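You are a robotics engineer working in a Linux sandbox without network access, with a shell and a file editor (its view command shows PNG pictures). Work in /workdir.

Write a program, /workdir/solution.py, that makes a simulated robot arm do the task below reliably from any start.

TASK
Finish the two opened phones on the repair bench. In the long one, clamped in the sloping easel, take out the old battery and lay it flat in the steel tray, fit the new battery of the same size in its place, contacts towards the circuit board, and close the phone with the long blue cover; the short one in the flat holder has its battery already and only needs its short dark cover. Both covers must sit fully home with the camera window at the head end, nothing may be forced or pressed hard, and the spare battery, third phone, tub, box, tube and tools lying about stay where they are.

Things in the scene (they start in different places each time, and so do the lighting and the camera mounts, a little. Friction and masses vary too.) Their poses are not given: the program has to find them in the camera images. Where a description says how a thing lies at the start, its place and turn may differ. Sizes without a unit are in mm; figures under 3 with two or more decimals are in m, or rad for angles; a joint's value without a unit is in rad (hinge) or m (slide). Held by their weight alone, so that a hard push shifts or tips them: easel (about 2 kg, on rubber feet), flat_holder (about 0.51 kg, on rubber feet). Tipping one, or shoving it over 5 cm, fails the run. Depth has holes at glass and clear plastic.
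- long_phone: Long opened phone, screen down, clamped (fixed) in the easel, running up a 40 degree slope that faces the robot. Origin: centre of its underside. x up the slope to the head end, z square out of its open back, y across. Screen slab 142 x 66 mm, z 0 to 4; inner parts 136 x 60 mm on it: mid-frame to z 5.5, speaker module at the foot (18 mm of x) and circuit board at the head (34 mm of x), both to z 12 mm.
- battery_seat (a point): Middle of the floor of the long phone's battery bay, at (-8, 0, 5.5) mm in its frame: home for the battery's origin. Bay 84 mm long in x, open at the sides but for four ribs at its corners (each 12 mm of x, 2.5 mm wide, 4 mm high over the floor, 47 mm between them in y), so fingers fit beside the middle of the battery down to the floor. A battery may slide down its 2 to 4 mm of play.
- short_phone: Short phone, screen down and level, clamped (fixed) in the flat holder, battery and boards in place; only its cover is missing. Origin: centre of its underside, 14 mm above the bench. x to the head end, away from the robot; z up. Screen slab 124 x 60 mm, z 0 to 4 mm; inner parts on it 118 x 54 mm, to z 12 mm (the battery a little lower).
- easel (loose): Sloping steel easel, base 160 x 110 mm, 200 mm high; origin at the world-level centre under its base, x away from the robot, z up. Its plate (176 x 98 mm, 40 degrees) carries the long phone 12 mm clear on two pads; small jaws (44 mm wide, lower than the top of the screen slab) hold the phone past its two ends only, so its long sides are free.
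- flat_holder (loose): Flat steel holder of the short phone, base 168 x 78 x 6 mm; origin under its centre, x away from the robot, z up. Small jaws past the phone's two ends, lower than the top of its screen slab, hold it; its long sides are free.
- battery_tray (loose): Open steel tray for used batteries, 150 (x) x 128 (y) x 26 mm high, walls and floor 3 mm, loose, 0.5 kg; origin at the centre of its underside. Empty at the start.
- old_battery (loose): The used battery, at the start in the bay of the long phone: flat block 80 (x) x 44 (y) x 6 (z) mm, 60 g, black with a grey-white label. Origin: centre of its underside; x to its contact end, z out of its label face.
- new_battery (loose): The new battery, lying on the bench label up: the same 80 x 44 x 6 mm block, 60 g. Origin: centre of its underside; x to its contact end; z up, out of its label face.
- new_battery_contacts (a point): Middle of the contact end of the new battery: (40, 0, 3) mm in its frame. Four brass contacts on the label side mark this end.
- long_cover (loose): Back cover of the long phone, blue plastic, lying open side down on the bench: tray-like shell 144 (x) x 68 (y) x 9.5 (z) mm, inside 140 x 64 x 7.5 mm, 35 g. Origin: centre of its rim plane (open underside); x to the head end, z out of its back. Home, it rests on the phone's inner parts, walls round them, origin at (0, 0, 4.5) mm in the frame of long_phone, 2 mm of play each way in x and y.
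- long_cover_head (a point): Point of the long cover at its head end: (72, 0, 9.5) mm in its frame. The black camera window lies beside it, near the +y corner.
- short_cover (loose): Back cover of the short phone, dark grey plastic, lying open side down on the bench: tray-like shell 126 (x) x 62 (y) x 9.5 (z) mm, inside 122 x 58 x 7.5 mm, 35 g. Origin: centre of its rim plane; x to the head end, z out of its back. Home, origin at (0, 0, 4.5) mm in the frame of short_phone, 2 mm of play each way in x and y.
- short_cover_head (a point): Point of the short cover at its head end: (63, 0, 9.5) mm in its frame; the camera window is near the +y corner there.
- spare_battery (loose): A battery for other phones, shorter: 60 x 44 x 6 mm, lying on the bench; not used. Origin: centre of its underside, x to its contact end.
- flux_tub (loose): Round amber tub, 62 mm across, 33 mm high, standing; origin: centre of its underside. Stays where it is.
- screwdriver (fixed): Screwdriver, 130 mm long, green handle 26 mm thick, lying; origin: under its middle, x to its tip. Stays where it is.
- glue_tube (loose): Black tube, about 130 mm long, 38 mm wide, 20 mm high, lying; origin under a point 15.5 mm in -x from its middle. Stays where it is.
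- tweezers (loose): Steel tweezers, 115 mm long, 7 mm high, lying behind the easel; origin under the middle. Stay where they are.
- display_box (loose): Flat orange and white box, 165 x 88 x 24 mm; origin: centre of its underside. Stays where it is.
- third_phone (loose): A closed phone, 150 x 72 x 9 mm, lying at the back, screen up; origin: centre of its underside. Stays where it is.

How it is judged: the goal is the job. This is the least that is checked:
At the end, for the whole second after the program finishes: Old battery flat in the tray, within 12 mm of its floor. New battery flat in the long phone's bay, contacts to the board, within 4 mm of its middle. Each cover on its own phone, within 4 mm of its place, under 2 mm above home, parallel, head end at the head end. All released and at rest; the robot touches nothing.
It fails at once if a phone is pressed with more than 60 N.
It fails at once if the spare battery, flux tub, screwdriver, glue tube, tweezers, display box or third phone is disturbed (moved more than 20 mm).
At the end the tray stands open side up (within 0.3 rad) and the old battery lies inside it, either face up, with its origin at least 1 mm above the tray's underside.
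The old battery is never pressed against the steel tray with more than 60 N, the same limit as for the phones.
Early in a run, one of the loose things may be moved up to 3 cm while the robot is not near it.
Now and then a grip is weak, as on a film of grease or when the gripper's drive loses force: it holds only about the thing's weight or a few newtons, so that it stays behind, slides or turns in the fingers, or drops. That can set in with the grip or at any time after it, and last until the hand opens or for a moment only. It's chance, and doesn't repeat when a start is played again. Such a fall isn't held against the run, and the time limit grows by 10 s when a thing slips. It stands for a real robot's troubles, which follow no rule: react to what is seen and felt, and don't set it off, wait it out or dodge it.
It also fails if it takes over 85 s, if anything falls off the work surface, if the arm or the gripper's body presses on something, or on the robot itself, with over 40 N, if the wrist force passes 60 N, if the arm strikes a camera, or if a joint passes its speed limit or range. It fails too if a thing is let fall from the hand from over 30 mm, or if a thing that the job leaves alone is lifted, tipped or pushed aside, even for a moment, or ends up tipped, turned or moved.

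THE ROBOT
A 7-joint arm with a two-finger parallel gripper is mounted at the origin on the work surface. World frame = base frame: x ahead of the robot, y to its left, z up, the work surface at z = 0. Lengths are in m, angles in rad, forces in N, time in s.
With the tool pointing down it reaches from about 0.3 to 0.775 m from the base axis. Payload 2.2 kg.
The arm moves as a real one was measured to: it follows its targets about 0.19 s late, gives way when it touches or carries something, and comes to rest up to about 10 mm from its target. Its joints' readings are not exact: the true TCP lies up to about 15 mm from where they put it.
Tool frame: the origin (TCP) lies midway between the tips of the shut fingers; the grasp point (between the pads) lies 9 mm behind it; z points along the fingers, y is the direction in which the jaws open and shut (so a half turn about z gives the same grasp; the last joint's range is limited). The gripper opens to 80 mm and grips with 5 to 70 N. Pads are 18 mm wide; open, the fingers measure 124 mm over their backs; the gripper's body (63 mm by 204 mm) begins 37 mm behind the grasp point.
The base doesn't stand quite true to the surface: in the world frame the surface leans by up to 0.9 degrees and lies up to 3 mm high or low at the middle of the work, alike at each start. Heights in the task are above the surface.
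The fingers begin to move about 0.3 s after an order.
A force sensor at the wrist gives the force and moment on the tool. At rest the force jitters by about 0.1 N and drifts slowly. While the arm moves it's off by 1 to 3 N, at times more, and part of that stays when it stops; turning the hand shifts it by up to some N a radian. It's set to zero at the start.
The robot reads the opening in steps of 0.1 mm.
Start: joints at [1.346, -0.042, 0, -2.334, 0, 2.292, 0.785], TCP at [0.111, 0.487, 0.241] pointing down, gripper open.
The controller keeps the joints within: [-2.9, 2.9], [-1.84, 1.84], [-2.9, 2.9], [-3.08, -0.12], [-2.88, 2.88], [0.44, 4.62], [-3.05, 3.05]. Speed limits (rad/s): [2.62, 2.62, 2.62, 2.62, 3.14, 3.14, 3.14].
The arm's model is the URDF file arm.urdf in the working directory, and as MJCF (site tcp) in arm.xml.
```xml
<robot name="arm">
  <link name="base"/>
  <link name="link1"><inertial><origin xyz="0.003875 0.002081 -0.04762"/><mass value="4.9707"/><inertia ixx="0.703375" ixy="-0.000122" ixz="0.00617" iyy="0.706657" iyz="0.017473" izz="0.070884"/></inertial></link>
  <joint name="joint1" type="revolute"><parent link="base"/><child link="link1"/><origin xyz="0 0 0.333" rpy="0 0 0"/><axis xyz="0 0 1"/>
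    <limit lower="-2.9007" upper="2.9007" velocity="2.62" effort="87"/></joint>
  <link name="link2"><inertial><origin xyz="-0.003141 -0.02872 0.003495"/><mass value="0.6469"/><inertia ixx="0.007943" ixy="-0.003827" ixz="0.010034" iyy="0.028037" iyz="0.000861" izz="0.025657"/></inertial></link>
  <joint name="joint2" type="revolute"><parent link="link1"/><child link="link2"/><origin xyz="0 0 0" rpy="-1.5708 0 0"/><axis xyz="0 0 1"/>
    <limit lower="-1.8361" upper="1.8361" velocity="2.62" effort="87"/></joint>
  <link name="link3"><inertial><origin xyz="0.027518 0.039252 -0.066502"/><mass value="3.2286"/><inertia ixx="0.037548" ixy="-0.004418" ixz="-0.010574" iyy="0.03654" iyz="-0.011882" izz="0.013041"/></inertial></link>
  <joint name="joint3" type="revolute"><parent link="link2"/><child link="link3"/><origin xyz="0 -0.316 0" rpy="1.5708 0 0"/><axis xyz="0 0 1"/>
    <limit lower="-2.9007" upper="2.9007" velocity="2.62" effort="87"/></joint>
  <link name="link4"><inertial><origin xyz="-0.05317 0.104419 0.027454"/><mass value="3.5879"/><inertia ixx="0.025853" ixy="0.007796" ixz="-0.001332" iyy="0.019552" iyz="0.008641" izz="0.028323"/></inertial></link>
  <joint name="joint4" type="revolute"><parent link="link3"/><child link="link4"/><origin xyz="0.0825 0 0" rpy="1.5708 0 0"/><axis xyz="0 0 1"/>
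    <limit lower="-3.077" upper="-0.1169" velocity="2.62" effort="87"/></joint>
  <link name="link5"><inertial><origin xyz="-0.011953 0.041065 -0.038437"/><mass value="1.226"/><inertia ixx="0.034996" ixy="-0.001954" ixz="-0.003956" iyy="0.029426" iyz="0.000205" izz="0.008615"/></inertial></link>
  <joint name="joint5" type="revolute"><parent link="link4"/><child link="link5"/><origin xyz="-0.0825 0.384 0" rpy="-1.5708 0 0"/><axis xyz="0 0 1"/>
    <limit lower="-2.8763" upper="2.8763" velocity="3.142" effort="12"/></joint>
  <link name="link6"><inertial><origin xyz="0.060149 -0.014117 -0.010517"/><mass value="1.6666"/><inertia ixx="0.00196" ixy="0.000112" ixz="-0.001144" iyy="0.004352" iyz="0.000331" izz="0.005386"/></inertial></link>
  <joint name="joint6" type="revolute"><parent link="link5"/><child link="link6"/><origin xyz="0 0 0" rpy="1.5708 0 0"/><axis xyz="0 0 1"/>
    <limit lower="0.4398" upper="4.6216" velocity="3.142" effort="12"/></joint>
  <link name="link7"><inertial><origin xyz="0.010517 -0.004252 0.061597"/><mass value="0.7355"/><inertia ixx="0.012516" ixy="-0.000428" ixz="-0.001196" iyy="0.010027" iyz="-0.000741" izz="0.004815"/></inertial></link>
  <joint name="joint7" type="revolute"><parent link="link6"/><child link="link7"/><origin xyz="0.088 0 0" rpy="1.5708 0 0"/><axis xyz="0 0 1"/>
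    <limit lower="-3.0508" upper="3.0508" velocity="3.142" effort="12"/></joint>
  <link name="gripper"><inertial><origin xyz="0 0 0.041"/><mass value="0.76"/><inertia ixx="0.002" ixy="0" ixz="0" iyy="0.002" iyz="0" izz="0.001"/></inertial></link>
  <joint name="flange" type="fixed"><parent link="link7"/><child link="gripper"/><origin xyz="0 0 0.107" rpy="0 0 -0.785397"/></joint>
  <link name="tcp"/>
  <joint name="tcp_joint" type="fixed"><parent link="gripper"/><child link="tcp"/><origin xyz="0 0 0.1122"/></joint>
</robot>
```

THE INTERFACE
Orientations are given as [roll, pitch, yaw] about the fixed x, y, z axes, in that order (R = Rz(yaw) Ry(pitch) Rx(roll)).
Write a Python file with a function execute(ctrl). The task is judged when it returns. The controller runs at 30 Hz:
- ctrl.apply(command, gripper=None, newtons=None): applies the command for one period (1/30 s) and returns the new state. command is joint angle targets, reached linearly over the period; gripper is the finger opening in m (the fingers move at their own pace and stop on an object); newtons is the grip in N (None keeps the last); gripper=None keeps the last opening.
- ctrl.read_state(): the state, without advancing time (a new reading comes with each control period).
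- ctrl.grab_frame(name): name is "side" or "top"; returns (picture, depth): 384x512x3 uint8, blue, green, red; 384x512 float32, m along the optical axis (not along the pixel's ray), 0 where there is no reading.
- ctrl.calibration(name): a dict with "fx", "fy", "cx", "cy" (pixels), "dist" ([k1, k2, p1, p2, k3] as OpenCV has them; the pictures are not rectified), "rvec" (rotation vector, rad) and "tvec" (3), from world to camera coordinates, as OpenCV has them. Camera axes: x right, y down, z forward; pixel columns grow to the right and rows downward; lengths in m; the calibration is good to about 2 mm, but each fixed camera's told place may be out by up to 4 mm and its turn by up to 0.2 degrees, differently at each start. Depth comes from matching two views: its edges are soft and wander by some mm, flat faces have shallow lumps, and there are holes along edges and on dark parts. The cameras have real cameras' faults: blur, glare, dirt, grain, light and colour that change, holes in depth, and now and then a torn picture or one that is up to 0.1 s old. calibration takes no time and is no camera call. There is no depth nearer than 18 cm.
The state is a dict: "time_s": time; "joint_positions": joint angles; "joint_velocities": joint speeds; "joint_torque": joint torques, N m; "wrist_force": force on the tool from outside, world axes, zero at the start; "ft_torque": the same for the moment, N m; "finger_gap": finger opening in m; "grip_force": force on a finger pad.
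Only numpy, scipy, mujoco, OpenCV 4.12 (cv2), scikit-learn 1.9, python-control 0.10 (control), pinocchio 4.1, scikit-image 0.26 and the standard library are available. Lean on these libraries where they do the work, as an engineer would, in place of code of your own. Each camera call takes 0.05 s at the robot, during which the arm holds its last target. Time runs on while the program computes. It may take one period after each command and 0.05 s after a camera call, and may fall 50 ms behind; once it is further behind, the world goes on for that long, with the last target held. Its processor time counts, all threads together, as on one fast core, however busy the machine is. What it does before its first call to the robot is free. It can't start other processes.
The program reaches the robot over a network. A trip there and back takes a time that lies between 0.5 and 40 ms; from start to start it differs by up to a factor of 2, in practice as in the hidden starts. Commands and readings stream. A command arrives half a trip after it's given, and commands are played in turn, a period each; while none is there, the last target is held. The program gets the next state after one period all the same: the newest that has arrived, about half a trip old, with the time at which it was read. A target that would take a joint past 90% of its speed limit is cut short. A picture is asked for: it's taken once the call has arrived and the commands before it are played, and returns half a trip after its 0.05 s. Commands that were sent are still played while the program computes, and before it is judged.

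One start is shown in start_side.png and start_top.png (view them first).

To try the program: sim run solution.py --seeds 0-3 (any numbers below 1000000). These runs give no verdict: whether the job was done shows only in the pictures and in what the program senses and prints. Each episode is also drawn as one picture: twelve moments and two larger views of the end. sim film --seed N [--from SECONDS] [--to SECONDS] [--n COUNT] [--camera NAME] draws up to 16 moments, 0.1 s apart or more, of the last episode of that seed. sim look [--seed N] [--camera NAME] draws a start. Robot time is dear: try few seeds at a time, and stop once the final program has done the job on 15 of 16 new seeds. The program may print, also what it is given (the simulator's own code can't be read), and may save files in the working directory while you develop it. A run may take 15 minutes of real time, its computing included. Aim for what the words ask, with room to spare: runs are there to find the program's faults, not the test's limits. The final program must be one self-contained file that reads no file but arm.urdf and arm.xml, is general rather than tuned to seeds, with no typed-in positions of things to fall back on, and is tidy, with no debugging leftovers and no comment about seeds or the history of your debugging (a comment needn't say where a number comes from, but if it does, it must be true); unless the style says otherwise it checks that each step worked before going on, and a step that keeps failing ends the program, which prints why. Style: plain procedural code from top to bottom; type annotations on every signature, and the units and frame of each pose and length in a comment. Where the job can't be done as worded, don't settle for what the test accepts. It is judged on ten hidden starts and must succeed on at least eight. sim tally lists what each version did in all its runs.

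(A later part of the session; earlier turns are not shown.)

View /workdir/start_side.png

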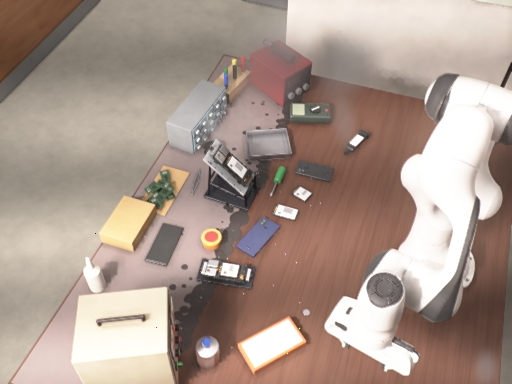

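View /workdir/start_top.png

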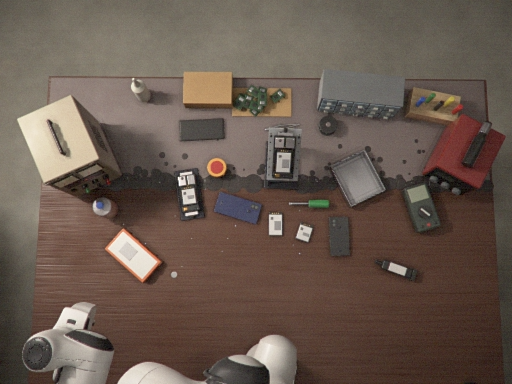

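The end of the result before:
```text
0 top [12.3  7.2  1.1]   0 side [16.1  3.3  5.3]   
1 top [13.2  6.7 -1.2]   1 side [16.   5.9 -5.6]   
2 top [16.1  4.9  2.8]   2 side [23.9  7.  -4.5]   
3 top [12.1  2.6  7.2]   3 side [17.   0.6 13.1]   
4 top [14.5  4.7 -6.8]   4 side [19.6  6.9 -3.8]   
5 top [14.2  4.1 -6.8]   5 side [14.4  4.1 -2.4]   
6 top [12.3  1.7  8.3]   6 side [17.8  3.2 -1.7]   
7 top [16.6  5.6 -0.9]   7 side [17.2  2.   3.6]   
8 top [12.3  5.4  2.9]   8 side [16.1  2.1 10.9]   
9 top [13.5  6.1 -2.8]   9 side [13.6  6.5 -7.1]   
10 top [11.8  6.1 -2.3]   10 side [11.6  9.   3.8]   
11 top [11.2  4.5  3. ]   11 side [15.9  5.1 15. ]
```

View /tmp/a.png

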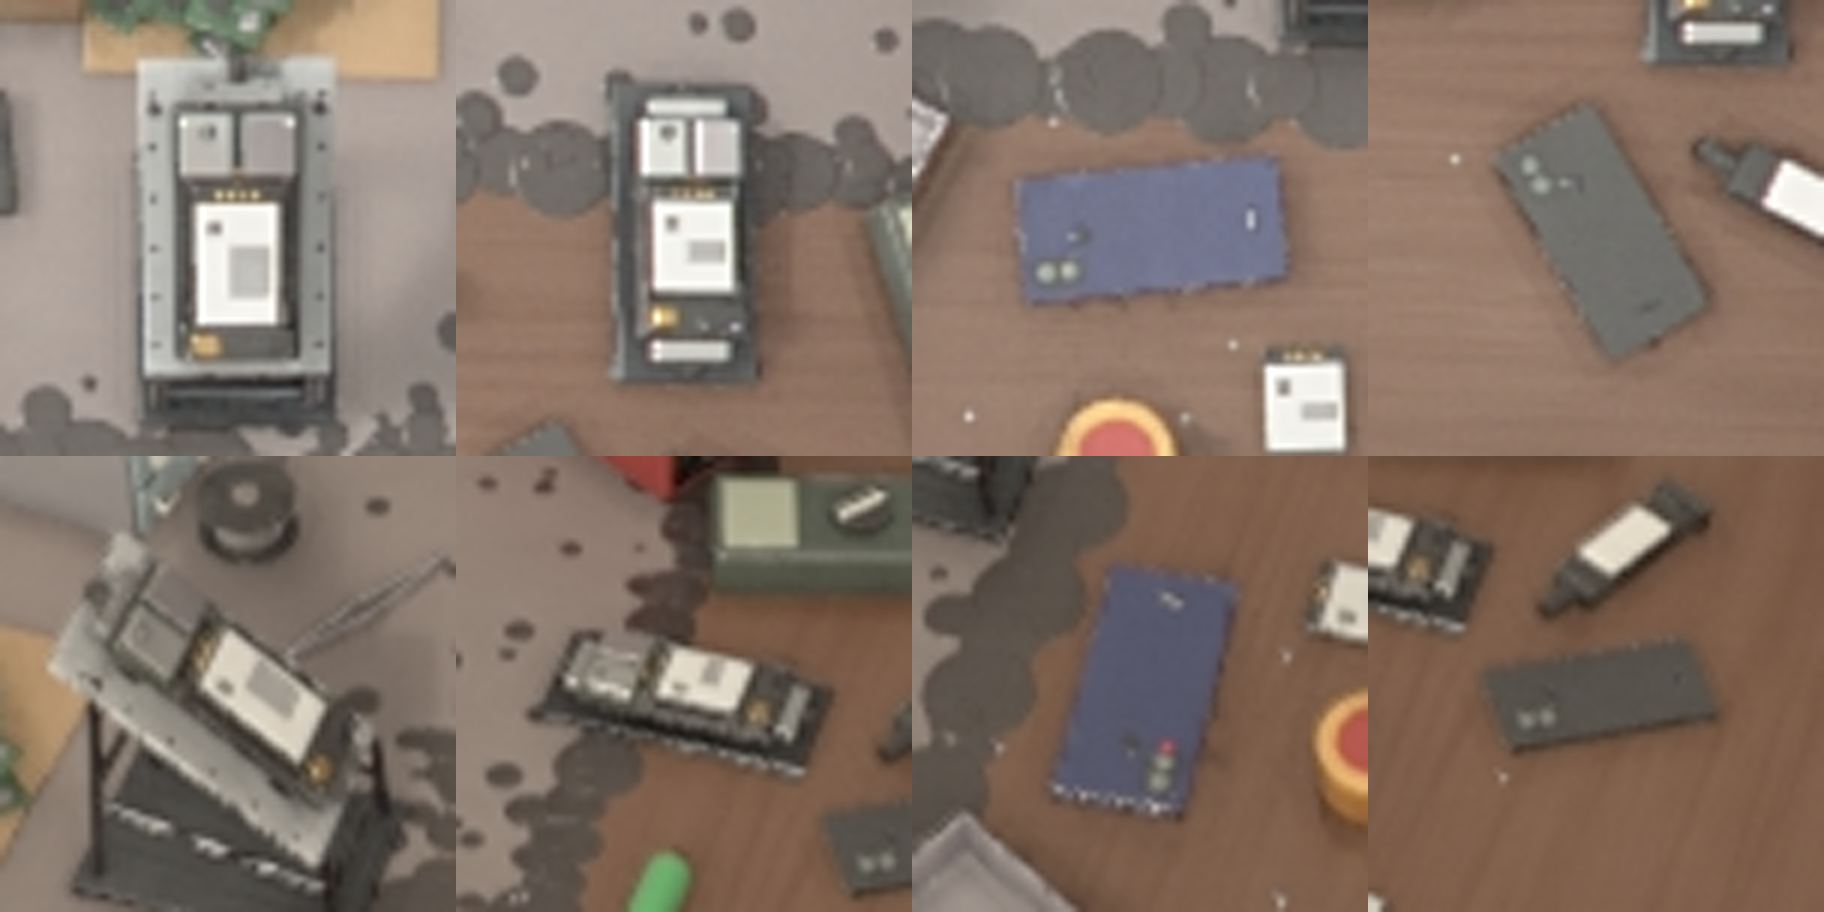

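```bash
cd /workdir; cat > dev/exp1.py <<'E'
import numpy as np, pickle, mujoco
from scipy.spatial.transform import Rotation as Rot, Slerp
M=mujoco.MjModel.from_xml_path('arm.xml'); D=mujoco.MjData(M)
def fk(q):
    D.qpos[:]=q; mujoco.mj_kinematics(M,D); mujoco.mj_comPos(M,D)
    J=np.zeros((6,7)); mujoco.mj_jacSite(M,D,J[:3],J[3:],0)
    return D.site_xpos[0].copy(),D.site_xmat[0].reshape(3,3).copy(),J
def ik(p,R,q):
    q=q.copy()
    for i in range(30):
        a,b,J=fk(q); e=np.r_[p-a,Rot.from_matrix(R@b.T).as_rotvec()]
        Ji=J.T@np.linalg.inv(J@J.T+1e-5*np.eye(6)); n=np.zeros(7); n[2]=-q[2]
        q+=np.clip(Ji@e+(np.eye(7)-Ji@J)@n,-.3,.3)
    return q
def execute(ctrl):
    log=[];shots=[]; s=ctrl.read_state(); cur=[s['joint_positions'].copy()]
    def ap(q,g=None,tag=''):
        s=ctrl.apply(q,g); cur[0]=q.copy(); log.append((tag,q.copy(),s)); return s
    def mv(p,R,T,hold=20,g=None,tag=''):
        q0=cur[0]; q1=ik(np.array(p),R,q0); n=int(T*30)
        for i in range(1,n+1):
            u=i/n; ap(q0+(q1-q0)*(10*u**3-15*u**4+6*u**5),g,tag)
        for i in range(hold): ap(q1,g,tag)
    def shot(tag):
        shots.append((tag,ctrl.read_state(),{n:[ctrl.grab_frame(n) for i in range(3)] for n in('top','side')}))
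    def down(yaw,pitch=0): return Rot.from_euler('z',yaw).as_matrix()@Rot.from_euler('y',-pitch).as_matrix()@np.diag([1.,-1,-1])
    shot('start')
    mv([.45,.03,.25],down(0,.7),2,tag='a'); shot('a')
    mv([.62,.03,.19],down(0,.7),1.2,tag='b'); shot('b')
    mv([.45,.03,.25],down(0,.7),1,g=0.0,tag='c'); shot('c')
    mv([.54,-.345,.15],down(0),1.6,g=.062,tag='d');
    mv([.54,-.345,.06],down(0),1,tag='e'); shot('e')
    mv([.45,-.2,.12],down(0,.7),1.2,tag='f'); shot('f')
    mv([.36,-.08,.05],down(0),1.2,g=0.,tag='g'); shot('g')
    p0=np.array([.36,-.08,.05])
    for ax in (0,1):
        for sg in (1,-1):
            for i in range(45):
                p0[ax]+=sg*.0004; ap(ik(p0,down(0),cur[0]),tag='ramp')
            for i in range(12): ap(cur[0],tag='ramp')
    f0=ctrl.read_state()['wrist_force']
    for i in range(150):
        p0[2]-=.0007; s=ap(ik(p0,down(0),cur[0]),tag='touch')
        if s['wrist_force'][2]-f0[2]>10: break
    for i in range(15): ap(cur[0],tag='touch')
    for i in range(45):
        p0[2]+=.0007; s=ap(ik(p0,down(0),cur[0]),tag='touch')
    pickle.dump((log,shots,{n:ctrl.calibration(n) for n in('top','side')}),open('/workdir/data/exp1.pkl','wb'))
E
sim run dev/exp1.py --seeds 3; python -c "import matplotlib; print(matplotlib.__version__)"
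cd dev; python -c "
from common import *
import os; os.chdir('..'); import sys; sys.path.insert(0,'dev')
from exp1 import *
log,shots,cal=pickle.load(open('data/exp1.pkl','rb'))
rows=[]
for n in('top','side'):
  row=[]
  for tag,s,f in shots:
    p,R,_=fk(s['joint_positions']); I=np.mean([a[0] for a in f[n]],0).astype(np.uint8)
    uv=proj(cal[n],p); u,v=uv.astype(int); I=cv2.copyMakeBorder(I,60,60,60,60,0)
    c=cv2.resize(I[v:v+120,u:u+120],None,fx=4,fy=4,interpolation=cv2.INTER_CUBIC)
    cv2.circle(c,tuple(((uv-[u,v]+60.5)*4).astype(int)),3,(0,0,255),-1); row.append(c)
  row.append(row[0]*0); rows+= [np.hstack(row[:4]),np.hstack(row[4:])]
cv2.imwrite('/tmp/a.png',np.vstack([rows[i] for i in (0,2,1,3)]))
"
```

View /tmp/a.png

```text
seed 3: ran (30.47 s, 0.05 s of it while the program computed)
  peaks (forces smoothed over 0.04 s; joint_speed as a share of its limit): {'wrist_N': 12.03, 'joint_speed': 0.62}
seed 3 drawn, picture: /workdir/pics/film_13_3.png
1 run
3.11.2
```

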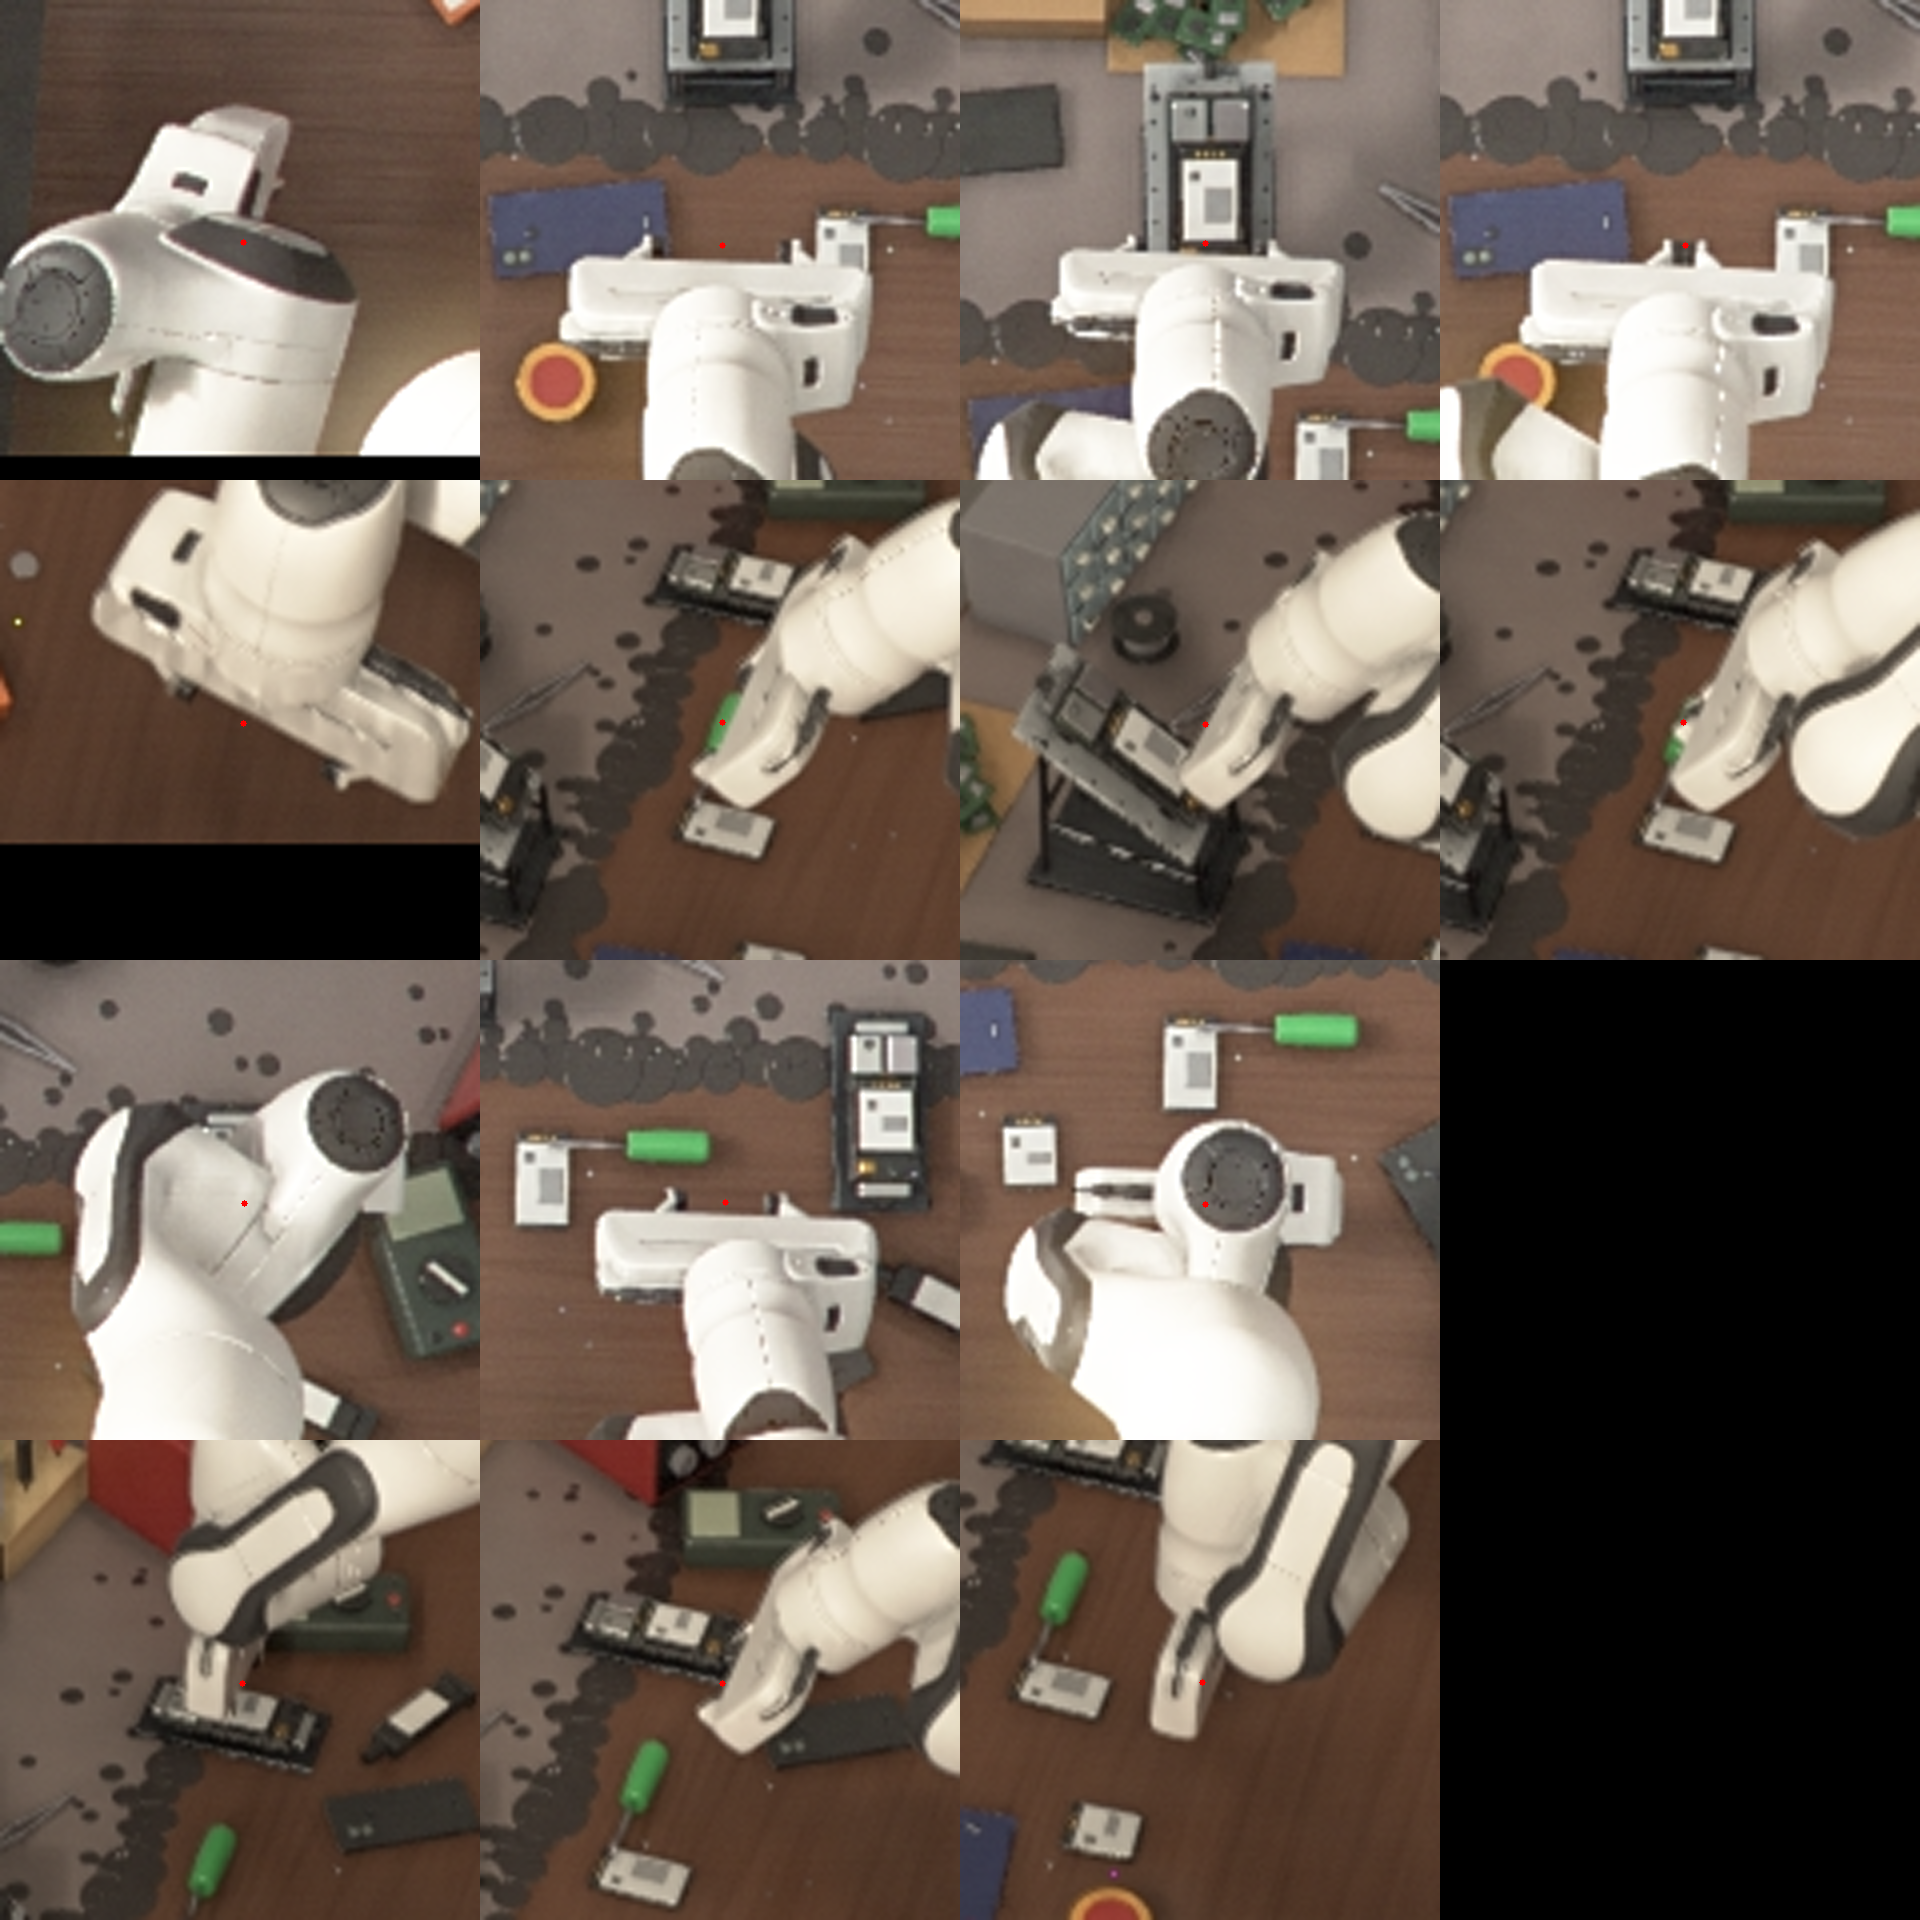

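```bash
cd /workdir; cat > dev/p1.py <<'E'
import sys; sys.path.insert(0,'dev')
from common import *; from exp1 import *
import matplotlib; matplotlib.use('Agg'); import matplotlib.pyplot as plt
log,shots,cal=pickle.load(open('data/exp1.pkl','rb'))
t=np.array([l[2]['time_s'] for l in log]); qc=np.array([l[1] for l in log]); q=np.array([l[2]['joint_positions'] for l in log])
pc=np.array([fk(x)[0] for x in qc]); p=np.array([fk(x)[0] for x in q]); F=np.array([l[2]['wrist_force'] for l in log]); T=np.array([l[2]['ft_torque'] for l in log])
f,a=plt.subplots(6,1,figsize=(20,18),sharex=True)
a[0].plot(t,(qc-q)*1e3); a[0].set_ylim(-25,25); a[0].legend(range(1,8))
a[1].plot(t,(pc-p)*1e3); a[1].set_ylim(-15,15)
a[2].plot(t,F); a[3].plot(t,T); a[4].plot(t,[l[2]['finger_gap'] for l in log]); 
m=t>16.5
a[5].plot(t[m],(pc[m]-[.36,-.08,.05])*1e3,'--'); a[5].set_prop_cycle(None);a[5].plot(t[m],(p[m]-[.36,-.08,.05])*1e3)
for x in a:x.grid()
plt.tight_layout();plt.savefig('/tmp/a.png',dpi=90)
for i in range(len(log)-95,len(log)-20,2): print(round(t[i],2),(pc[i]*1e3).round(1),(p[i]*1e3).round(1),F[i].round(1),((qc-q)[i]*1e3).round(1),log[i][2]['joint_torque'].round(1))
E
python dev/p1.py
```

View /tmp/a.png

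```text
25.98 [360.  -80.   15.7] [357.7 -75.5  24.6] [ 0.1 -0.4 -0.7] [ -2.8  39.9  -4.   13.9  17.2  33.7 -28.2] [ -0.8 -24.3  -0.6   9.8   0.7   2.9  -0.3]
26.05 [360.  -80.   14.3] [357.7 -75.5  23.2] [ 0.1 -0.3 -0.5] [ -2.8  39.9  -4.   14.   17.2  33.7 -28.2] [ -0.8 -24.4  -0.6   9.7   0.7   2.9  -0.3]
26.12 [360.  -80.   12.9] [357.7 -75.5  21.8] [-0.1  0.2 -0.2] [ -2.8  39.9  -4.   14.   17.2  33.7 -28.1] [ -0.8 -24.5  -0.6   9.6   0.7   2.9  -0.3]
26.18 [360.  -80.   11.5] [357.7 -75.5  20.4] [ 0.3 -0.  -0.1] [ -2.8  39.9  -4.   14.1  17.2  33.7 -28.1] [ -0.8 -24.6  -0.6   9.5   0.7   2.9  -0.3]
26.25 [360.  -80.   10.1] [357.8 -75.5  19. ] [ 0.  -0.2 -0.1] [ -2.8  39.9  -4.   14.2  17.2  33.6 -28.1] [ -0.8 -24.7  -0.6   9.4   0.7   2.9  -0.3]
26.32 [360.  -80.    8.7] [357.8 -75.5  17.7] [ 0.4 -0.3 -0.2] [ -2.8  39.9  -4.   14.3  17.2  33.6 -28.1] [ -0.8 -24.7  -0.6   9.4   0.7   2.9  -0.3]
26.38 [360.  -80.    7.3] [357.8 -75.4  16.3] [ 0.4 -0.6 -0.3] [ -2.8  39.9  -4.   14.3  17.1  33.6 -28.1] [ -0.8 -24.8  -0.6   9.3   0.7   2.9  -0.3]
26.45 [360.  -80.    5.9] [357.8 -75.4  14.9] [ 0.2  0.  -0.3] [ -2.8  40.   -4.   14.4  17.1  33.6 -28.1] [ -0.8 -24.9  -0.6   9.2   0.7   2.9  -0.3]
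26.52 [360.  -80.    4.5] [357.8 -75.4  13.5] [-0.2 -0.3 -0.3] [ -2.8  40.   -4.   14.5  17.1  33.6 -28.1] [ -0.8 -25.   -0.6   9.1   0.7   2.9  -0.3]
26.58 [360.  -80.    3.1] [357.8 -75.4  12.1] [-0.2 -0.3  0. ] [ -2.9  40.   -4.   14.6  17.1  33.5 -28.1] [ -0.8 -25.   -0.6   9.1   0.7   2.9  -0.3]
26.65 [360.  -80.    1.7] [357.9 -75.4  10.7] [-0.1 -0.3 -0.3] [ -2.8  40.1  -4.   14.7  17.1  33.5 -28.1] [ -0.8 -25.1  -0.5   9.    0.7   2.9  -0.3]
26.72 [ 3.6e+02 -8.0e+01  3.0e-01] [357.9 -75.3   9.4] [-0.  -0.4 -0.1] [ -2.9  40.1  -4.   14.8  17.1  33.5 -28.1] [ -0.8 -25.2  -0.5   8.9   0.7   2.9  -0.3]
26.78 [360.  -80.   -1.1] [357.9 -75.3   8. ] [ 0.2 -0.1 -0.2] [ -2.9  40.1  -4.   14.8  17.1  33.5 -28.1] [ -0.8 -25.3  -0.5   8.8   0.7   2.9  -0.3]
26.85 [360.  -80.   -2.5] [357.9 -75.3   6.6] [ 0.2 -0.2 -0.3] [ -2.9  40.1  -4.   14.9  17.1  33.5 -28.1] [ -0.8 -25.4  -0.5   8.7   0.7   2.9  -0.3]
26.92 [360.  -80.   -3.9] [357.9 -75.3   5.2] [ 0.1 -0.2 -0.3] [ -2.9  40.2  -4.   15.   17.1  33.4 -28.1] [ -0.8 -25.4  -0.5   8.7   0.7   2.9  -0.3]
26.98 [360.  -80.   -5.3] [357.9 -75.3   3.8] [ 0.2 -0.4 -0.4] [ -2.9  40.2  -4.   15.1  17.   33.4 -28. ] [ -0.8 -25.5  -0.5   8.6   0.7   2.9  -0.3]
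27.05 [360.  -80.   -6.7] [358.  -75.3   2.5] [ 0.3 -0.3 -0.1] [ -2.9  40.2  -4.   15.2  17.   33.4 -28. ] [ -0.8 -25.6  -0.5   8.5   0.7   2.9  -0.3]
27.12 [360.  -80.   -8.1] [358.  -75.2   1.6] [-5.1  0.8 12.5] [ -2.9  42.2  -4.   16.2  17.   33.7 -28. ] [ -0.8 -24.2  -0.5   8.5   0.7   2.8  -0.3]
27.18 [360.  -80.   -8.1] [358.  -75.3   1.7] [-3.6  0.5  8. ] [ -2.9  42.4  -4.   16.4  17.   33.4 -28. ] [ -0.8 -24.2  -0.5   8.4   0.7   2.9  -0.3]
27.25 [360.  -80.   -8.1] [358.  -75.3   1.7] [-3.7  0.5  7.8] [ -2.9  42.4  -4.   16.4  17.   33.4 -28. ] [ -0.8 -24.1  -0.5   8.4   0.7   2.9  -0.3]
27.32 [360.  -80.   -8.1] [358.  -75.3   1.7] [-3.7  0.5  7.9] [ -2.9  42.4  -4.   16.4  17.   33.4 -28. ] [ -0.8 -24.1  -0.5   8.4   0.7   2.9  -0.3]
27.38 [360.  -80.   -8.1] [358.  -75.3   1.7] [-3.6  0.6  7.9] [ -2.9  42.4  -4.   16.4  17.   33.4 -28. ] [ -0.8 -24.1  -0.5   8.4   0.7   2.9  -0.3]
27.45 [360.  -80.   -8.1] [358.  -75.3   1.7] [-3.8  0.6  7.8] [ -2.9  42.4  -4.   16.4  17.   33.4 -28. ] [ -0.8 -24.1  -0.5   8.4   0.7   3.   -0.3]
27.52 [360.  -80.   -8.1] [358.  -75.3   1.7] [-3.6  0.6  7.7] [ -2.9  42.4  -4.   16.4  17.   33.4 -28. ] [ -0.8 -24.1  -0.5   8.4   0.7   3.   -0.3]
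27.58 [360.  -80.   -8.1] [358.  -75.3   1.7] [-3.6  0.5  7.8] [ -2.9  42.4  -4.   16.4  17.   33.4 -28. ] [ -0.8 -24.1  -0.5   8.4   0.7   2.9  -0.3]
27.65 [360.  -80.   -7.4] [358.  -75.3   1.7] [-3.8  0.4  7.8] [ -2.9  39.6  -4.   15.5  17.   31.5 -28. ] [ -0.8 -24.1  -0.5   8.4   0.7   3.   -0.3]
27.72 [360. -80.  -6.] [358.  -75.3   1.7] [-3.7  0.4  7.9] [ -2.9  34.1  -4.   13.8  17.   27.8 -28. ] [ -0.8 -24.2  -0.5   8.4   0.7   2.9  -0.3]
27.78 [360.  -80.   -4.6] [358.  -75.3   1.7] [-3.7  0.6  7.8] [ -2.9  28.6  -4.   12.1  17.   23.9 -28. ] [ -0.8 -24.6  -0.5   8.5   0.7   2.9  -0.3]
27.85 [360.  -80.   -3.2] [358.  -75.3   1.7] [-3.7  0.4  7.8] [ -2.9  23.1  -4.   10.4  17.   20.1 -28. ] [ -0.8 -24.9  -0.5   8.5   0.7   2.8  -0.4]
27.92 [360.  -80.   -1.8] [358.  -75.3   1.7] [-3.7  0.5  7.8] [ -2.9  17.5  -4.    8.7  17.   16.3 -28. ] [ -0.8 -25.3  -0.5   8.6   0.7   2.8  -0.3]
27.98 [360.  -80.   -0.4] [358.  -75.3   1.7] [-3.7  0.5  7.8] [ -2.9  12.   -4.    7.   17.   12.4 -28. ] [ -0.8 -25.7  -0.5   8.6   0.7   2.7  -0.3]
28.05 [360. -80.   1.] [358.  -75.3   1.7] [-3.7  0.5  7.3] [ -2.9   6.5  -4.    5.4  17.    8.5 -28. ] [ -0.8 -26.   -0.5   8.6   0.7   2.7  -0.3]
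28.12 [360.  -80.    2.4] [358.  -75.3   1.7] [-3.6  0.4  6.2] [ -2.9   1.   -4.    3.7  17.    4.6 -28. ] [ -0.8 -26.4  -0.5   8.7   0.7   2.6  -0.3]
28.18 [360.  -80.    3.8] [358.1 -75.3   1.7] [-3.4  0.5  5.2] [ -2.9  -4.5  -4.    2.1  17.1   0.7 -28.1] [ -0.8 -26.8  -0.5   8.7   0.7   2.6  -0.4]
28.25 [360.  -80.    5.2] [358.1 -75.3   1.7] [-3.2  0.3  4.1] [ -2.9  -9.9  -4.    0.5  17.1  -3.3 -28.1] [ -0.8 -27.1  -0.5   8.8   0.7   2.5  -0.3]
28.32 [360.  -80.    6.6] [358.1 -75.3   1.8] [-3.   0.3  2.8] [ -2.9 -15.4  -4.   -1.1  17.1  -7.2 -28.1] [ -0.8 -27.5  -0.5   8.9   0.7   2.5  -0.3]
28.38 [360. -80.   8.] [358.2 -75.3   1.8] [-0.2 -0.3 -0.2] [ -2.8 -20.8  -4.   -2.7  17.1 -11.2 -28.1] [ -0.8 -27.7  -0.5   8.8   0.7   2.4  -0.3]
28.45 [360.  -80.    9.4] [358.8 -75.4   2.1] [ 0.1 -0.  -0.5] [ -2.8 -25.9  -4.   -5.   17.1 -15.3 -28.1] [ -0.8 -27.8  -0.5   8.6   0.7   2.2  -0.3]
```

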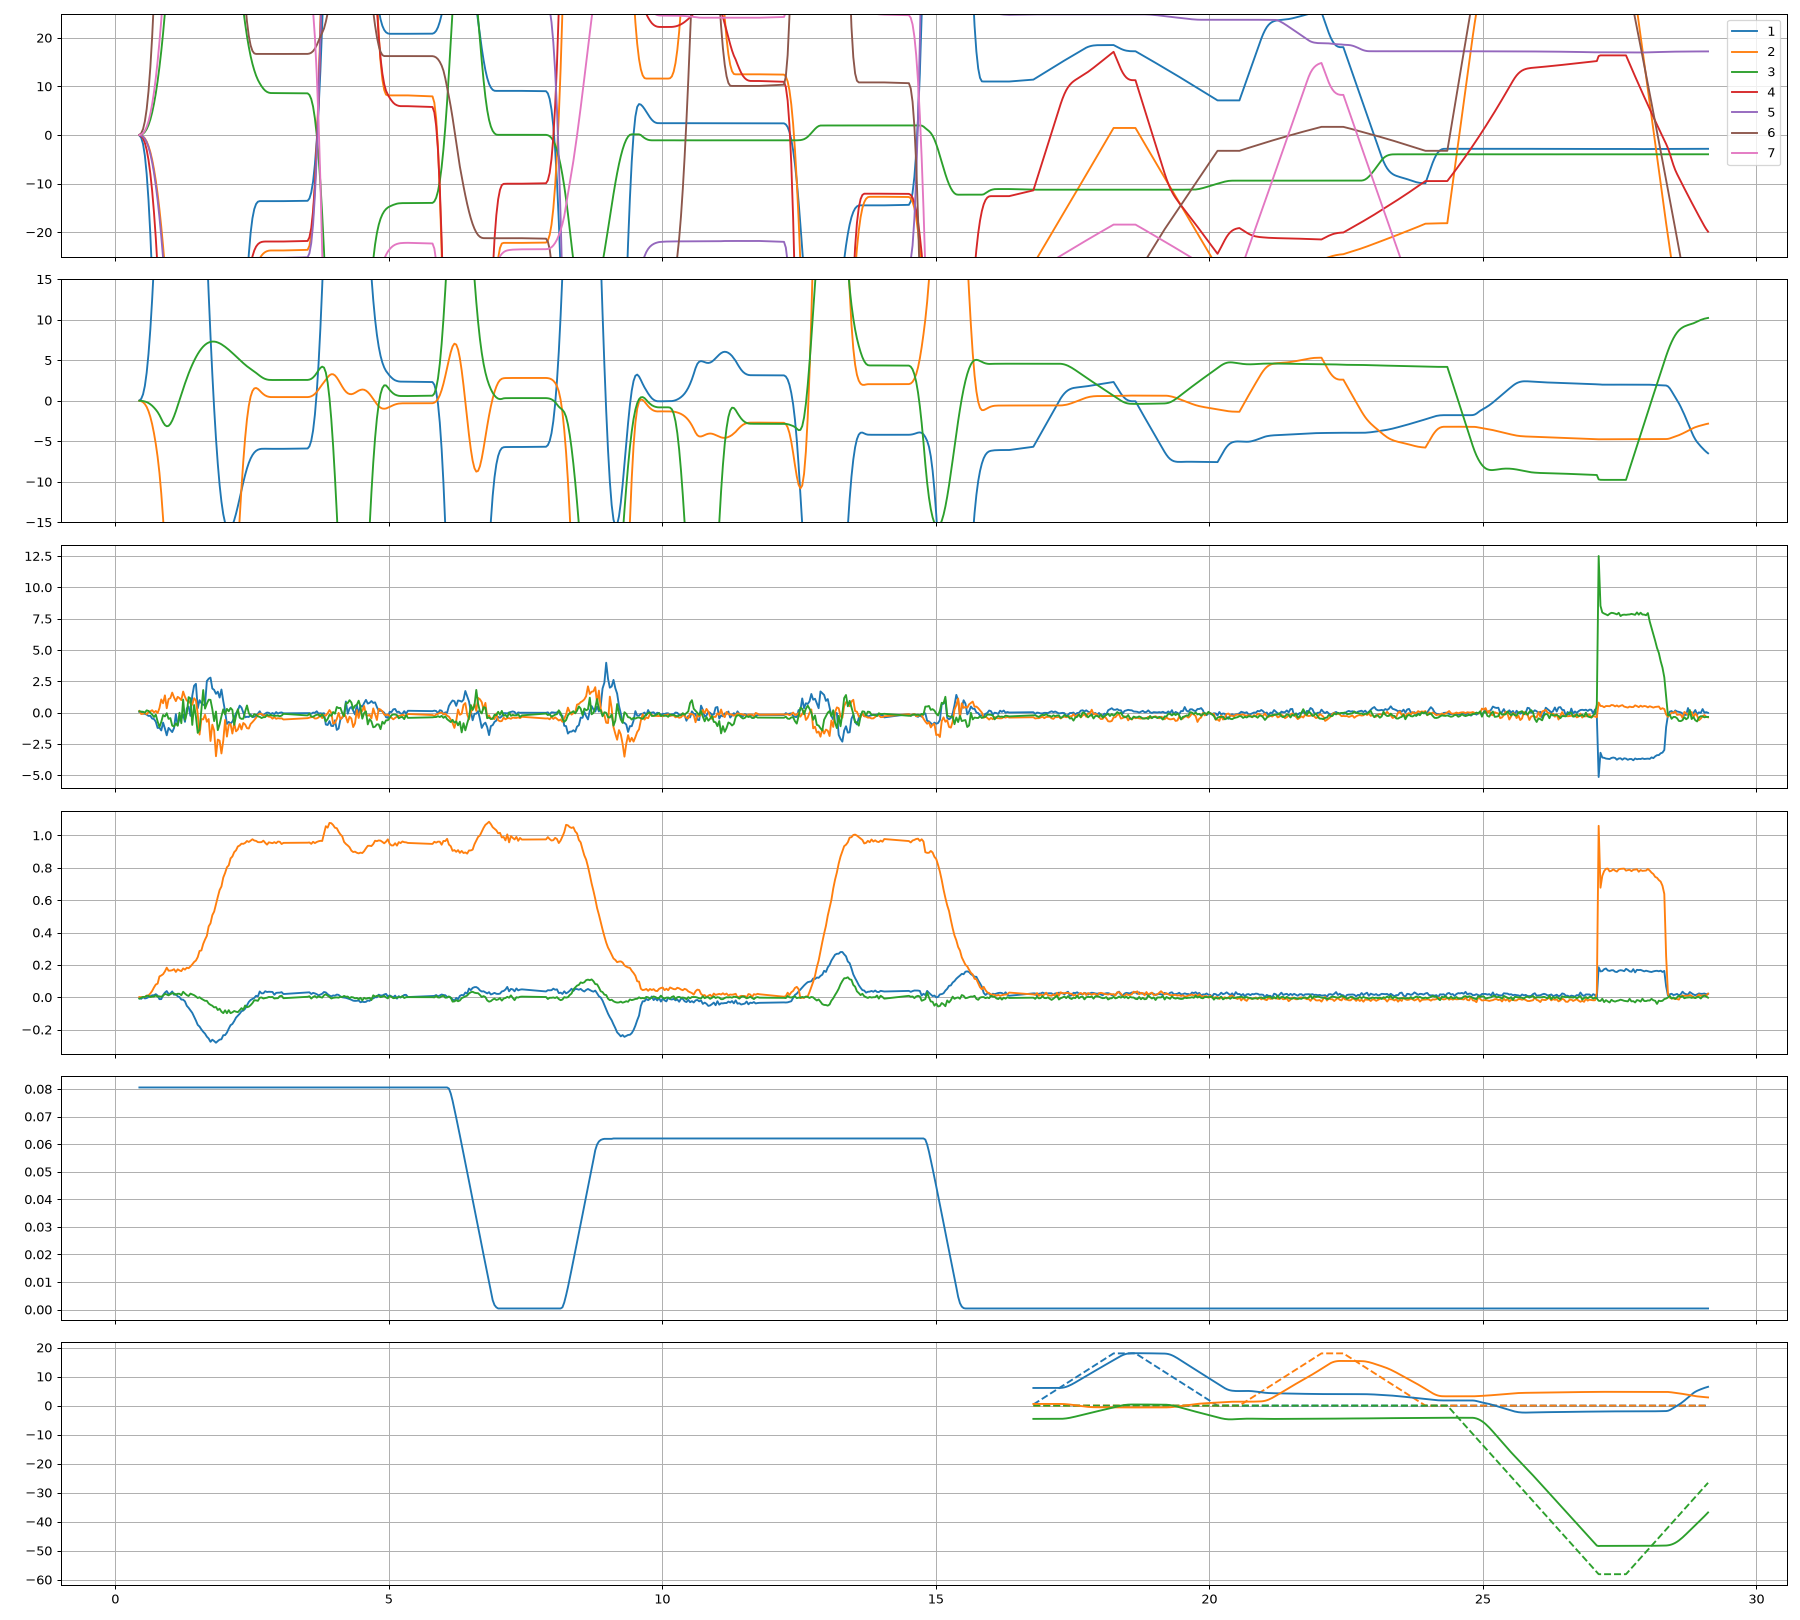

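```bash
cd /workdir; cat > dev/id.py <<'E'
import sys; sys.path.insert(0,'dev')
from common import *; from exp1 import *
from scipy.optimize import least_squares
import matplotlib; matplotlib.use('Agg'); import matplotlib.pyplot as plt
np.set_printoptions(suppress=True,precision=3,linewidth=150)
log,shots,cal=pickle.load(open('data/exp1.pkl','rb'))
t=np.array([l[2]['time_s'] for l in log]); qc=np.array([l[1] for l in log]); q=np.array([l[2]['joint_positions'] for l in log]); v=np.array([l[2]['joint_velocities'] for l in log]); tau=np.array([l[2]['joint_torque'] for l in log])
print(np.unique(np.diff(t).round(4),return_counts=True))
G=[];Js=[];Ms=[]
for a,b in zip(q,v):
    J=fk(a)[2].copy(); D.qvel[:]=b; mujoco.mj_forward(M,D); G.append(D.qfrc_bias.copy()); 
    m=np.zeros((7,7)); 
    for i in range(7): mujoco.mj_mulM(M,D,m[i],np.eye(7)[i])
    Ms.append(m); Js.append(J)
G=np.array(G);Js=np.array(Js);Ms=np.array(Ms); y=tau-G
acc=np.gradient(v,t,axis=0)
def model(x):
    kq,dq,kx,dx,off,dl,b=x[:7],x[7:14],x[14:16],x[16:18],x[18],x[19],x[20:27]
    idx=np.arange(len(t)); e=np.stack([np.interp(idx-dl,idx,qc[:,j]) for j in range(7)],1)-q
    J=Js.copy()
    for i in range(len(t)):
        z=J[i,3:,6]; J[i,:3]+=np.cross(J[i,3:].T,-off*z).T
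    Kx=np.repeat(kx,3);Dx=np.repeat(dx,3)
    w=Kx*np.einsum('nij,nj->ni',J,e)-Dx*np.einsum('nij,nj->ni',J,v)
    return kq*e-dq*v+np.einsum('nij,ni->nj',J,w)+b
x0=np.r_[40,30,50,25,35,25,10,4,6,5,5,3,2,1,750,15,37,2,.11,.5,np.zeros(7)]
r=least_squares(lambda x:(model(x)-y).ravel(),x0,loss='soft_l1',f_scale=.1); print(r.x, (model(r.x)-y).std(0))
u=model(r.x); fr=u-r.x[20:]-np.einsum('nij,nj->ni',Ms,acc)
f,a=plt.subplots(7,2,figsize=(20,18))
for j in range(7):
    a[j,0].plot(t,y[:,j]); a[j,0].plot(t,u[:,j]); a[j,1].plot(np.arcsinh(v[t<27,j]/.02),fr[t<27,j],'.'); a[j,1].grid()
plt.tight_layout();plt.savefig('/tmp/a.png',dpi=80)
E
python dev/id.py
```

View /tmp/a.png

```text
(array([0.033, 0.033, 0.442, 0.442, 0.45 ]), array([520, 260,   1,   2,   3]))
[ 40.927  30.433  43.098  24.97   35.327  24.954   9.279   5.596   7.737   4.976   5.671   3.944   2.017   1.124 384.997  14.982  36.114   1.89
   0.107   2.415  -0.186  -0.065  -0.131  -0.353  -0.018  -0.084  -0.029] [0.332 0.175 0.29  0.291 0.031 0.034 0.034]
```

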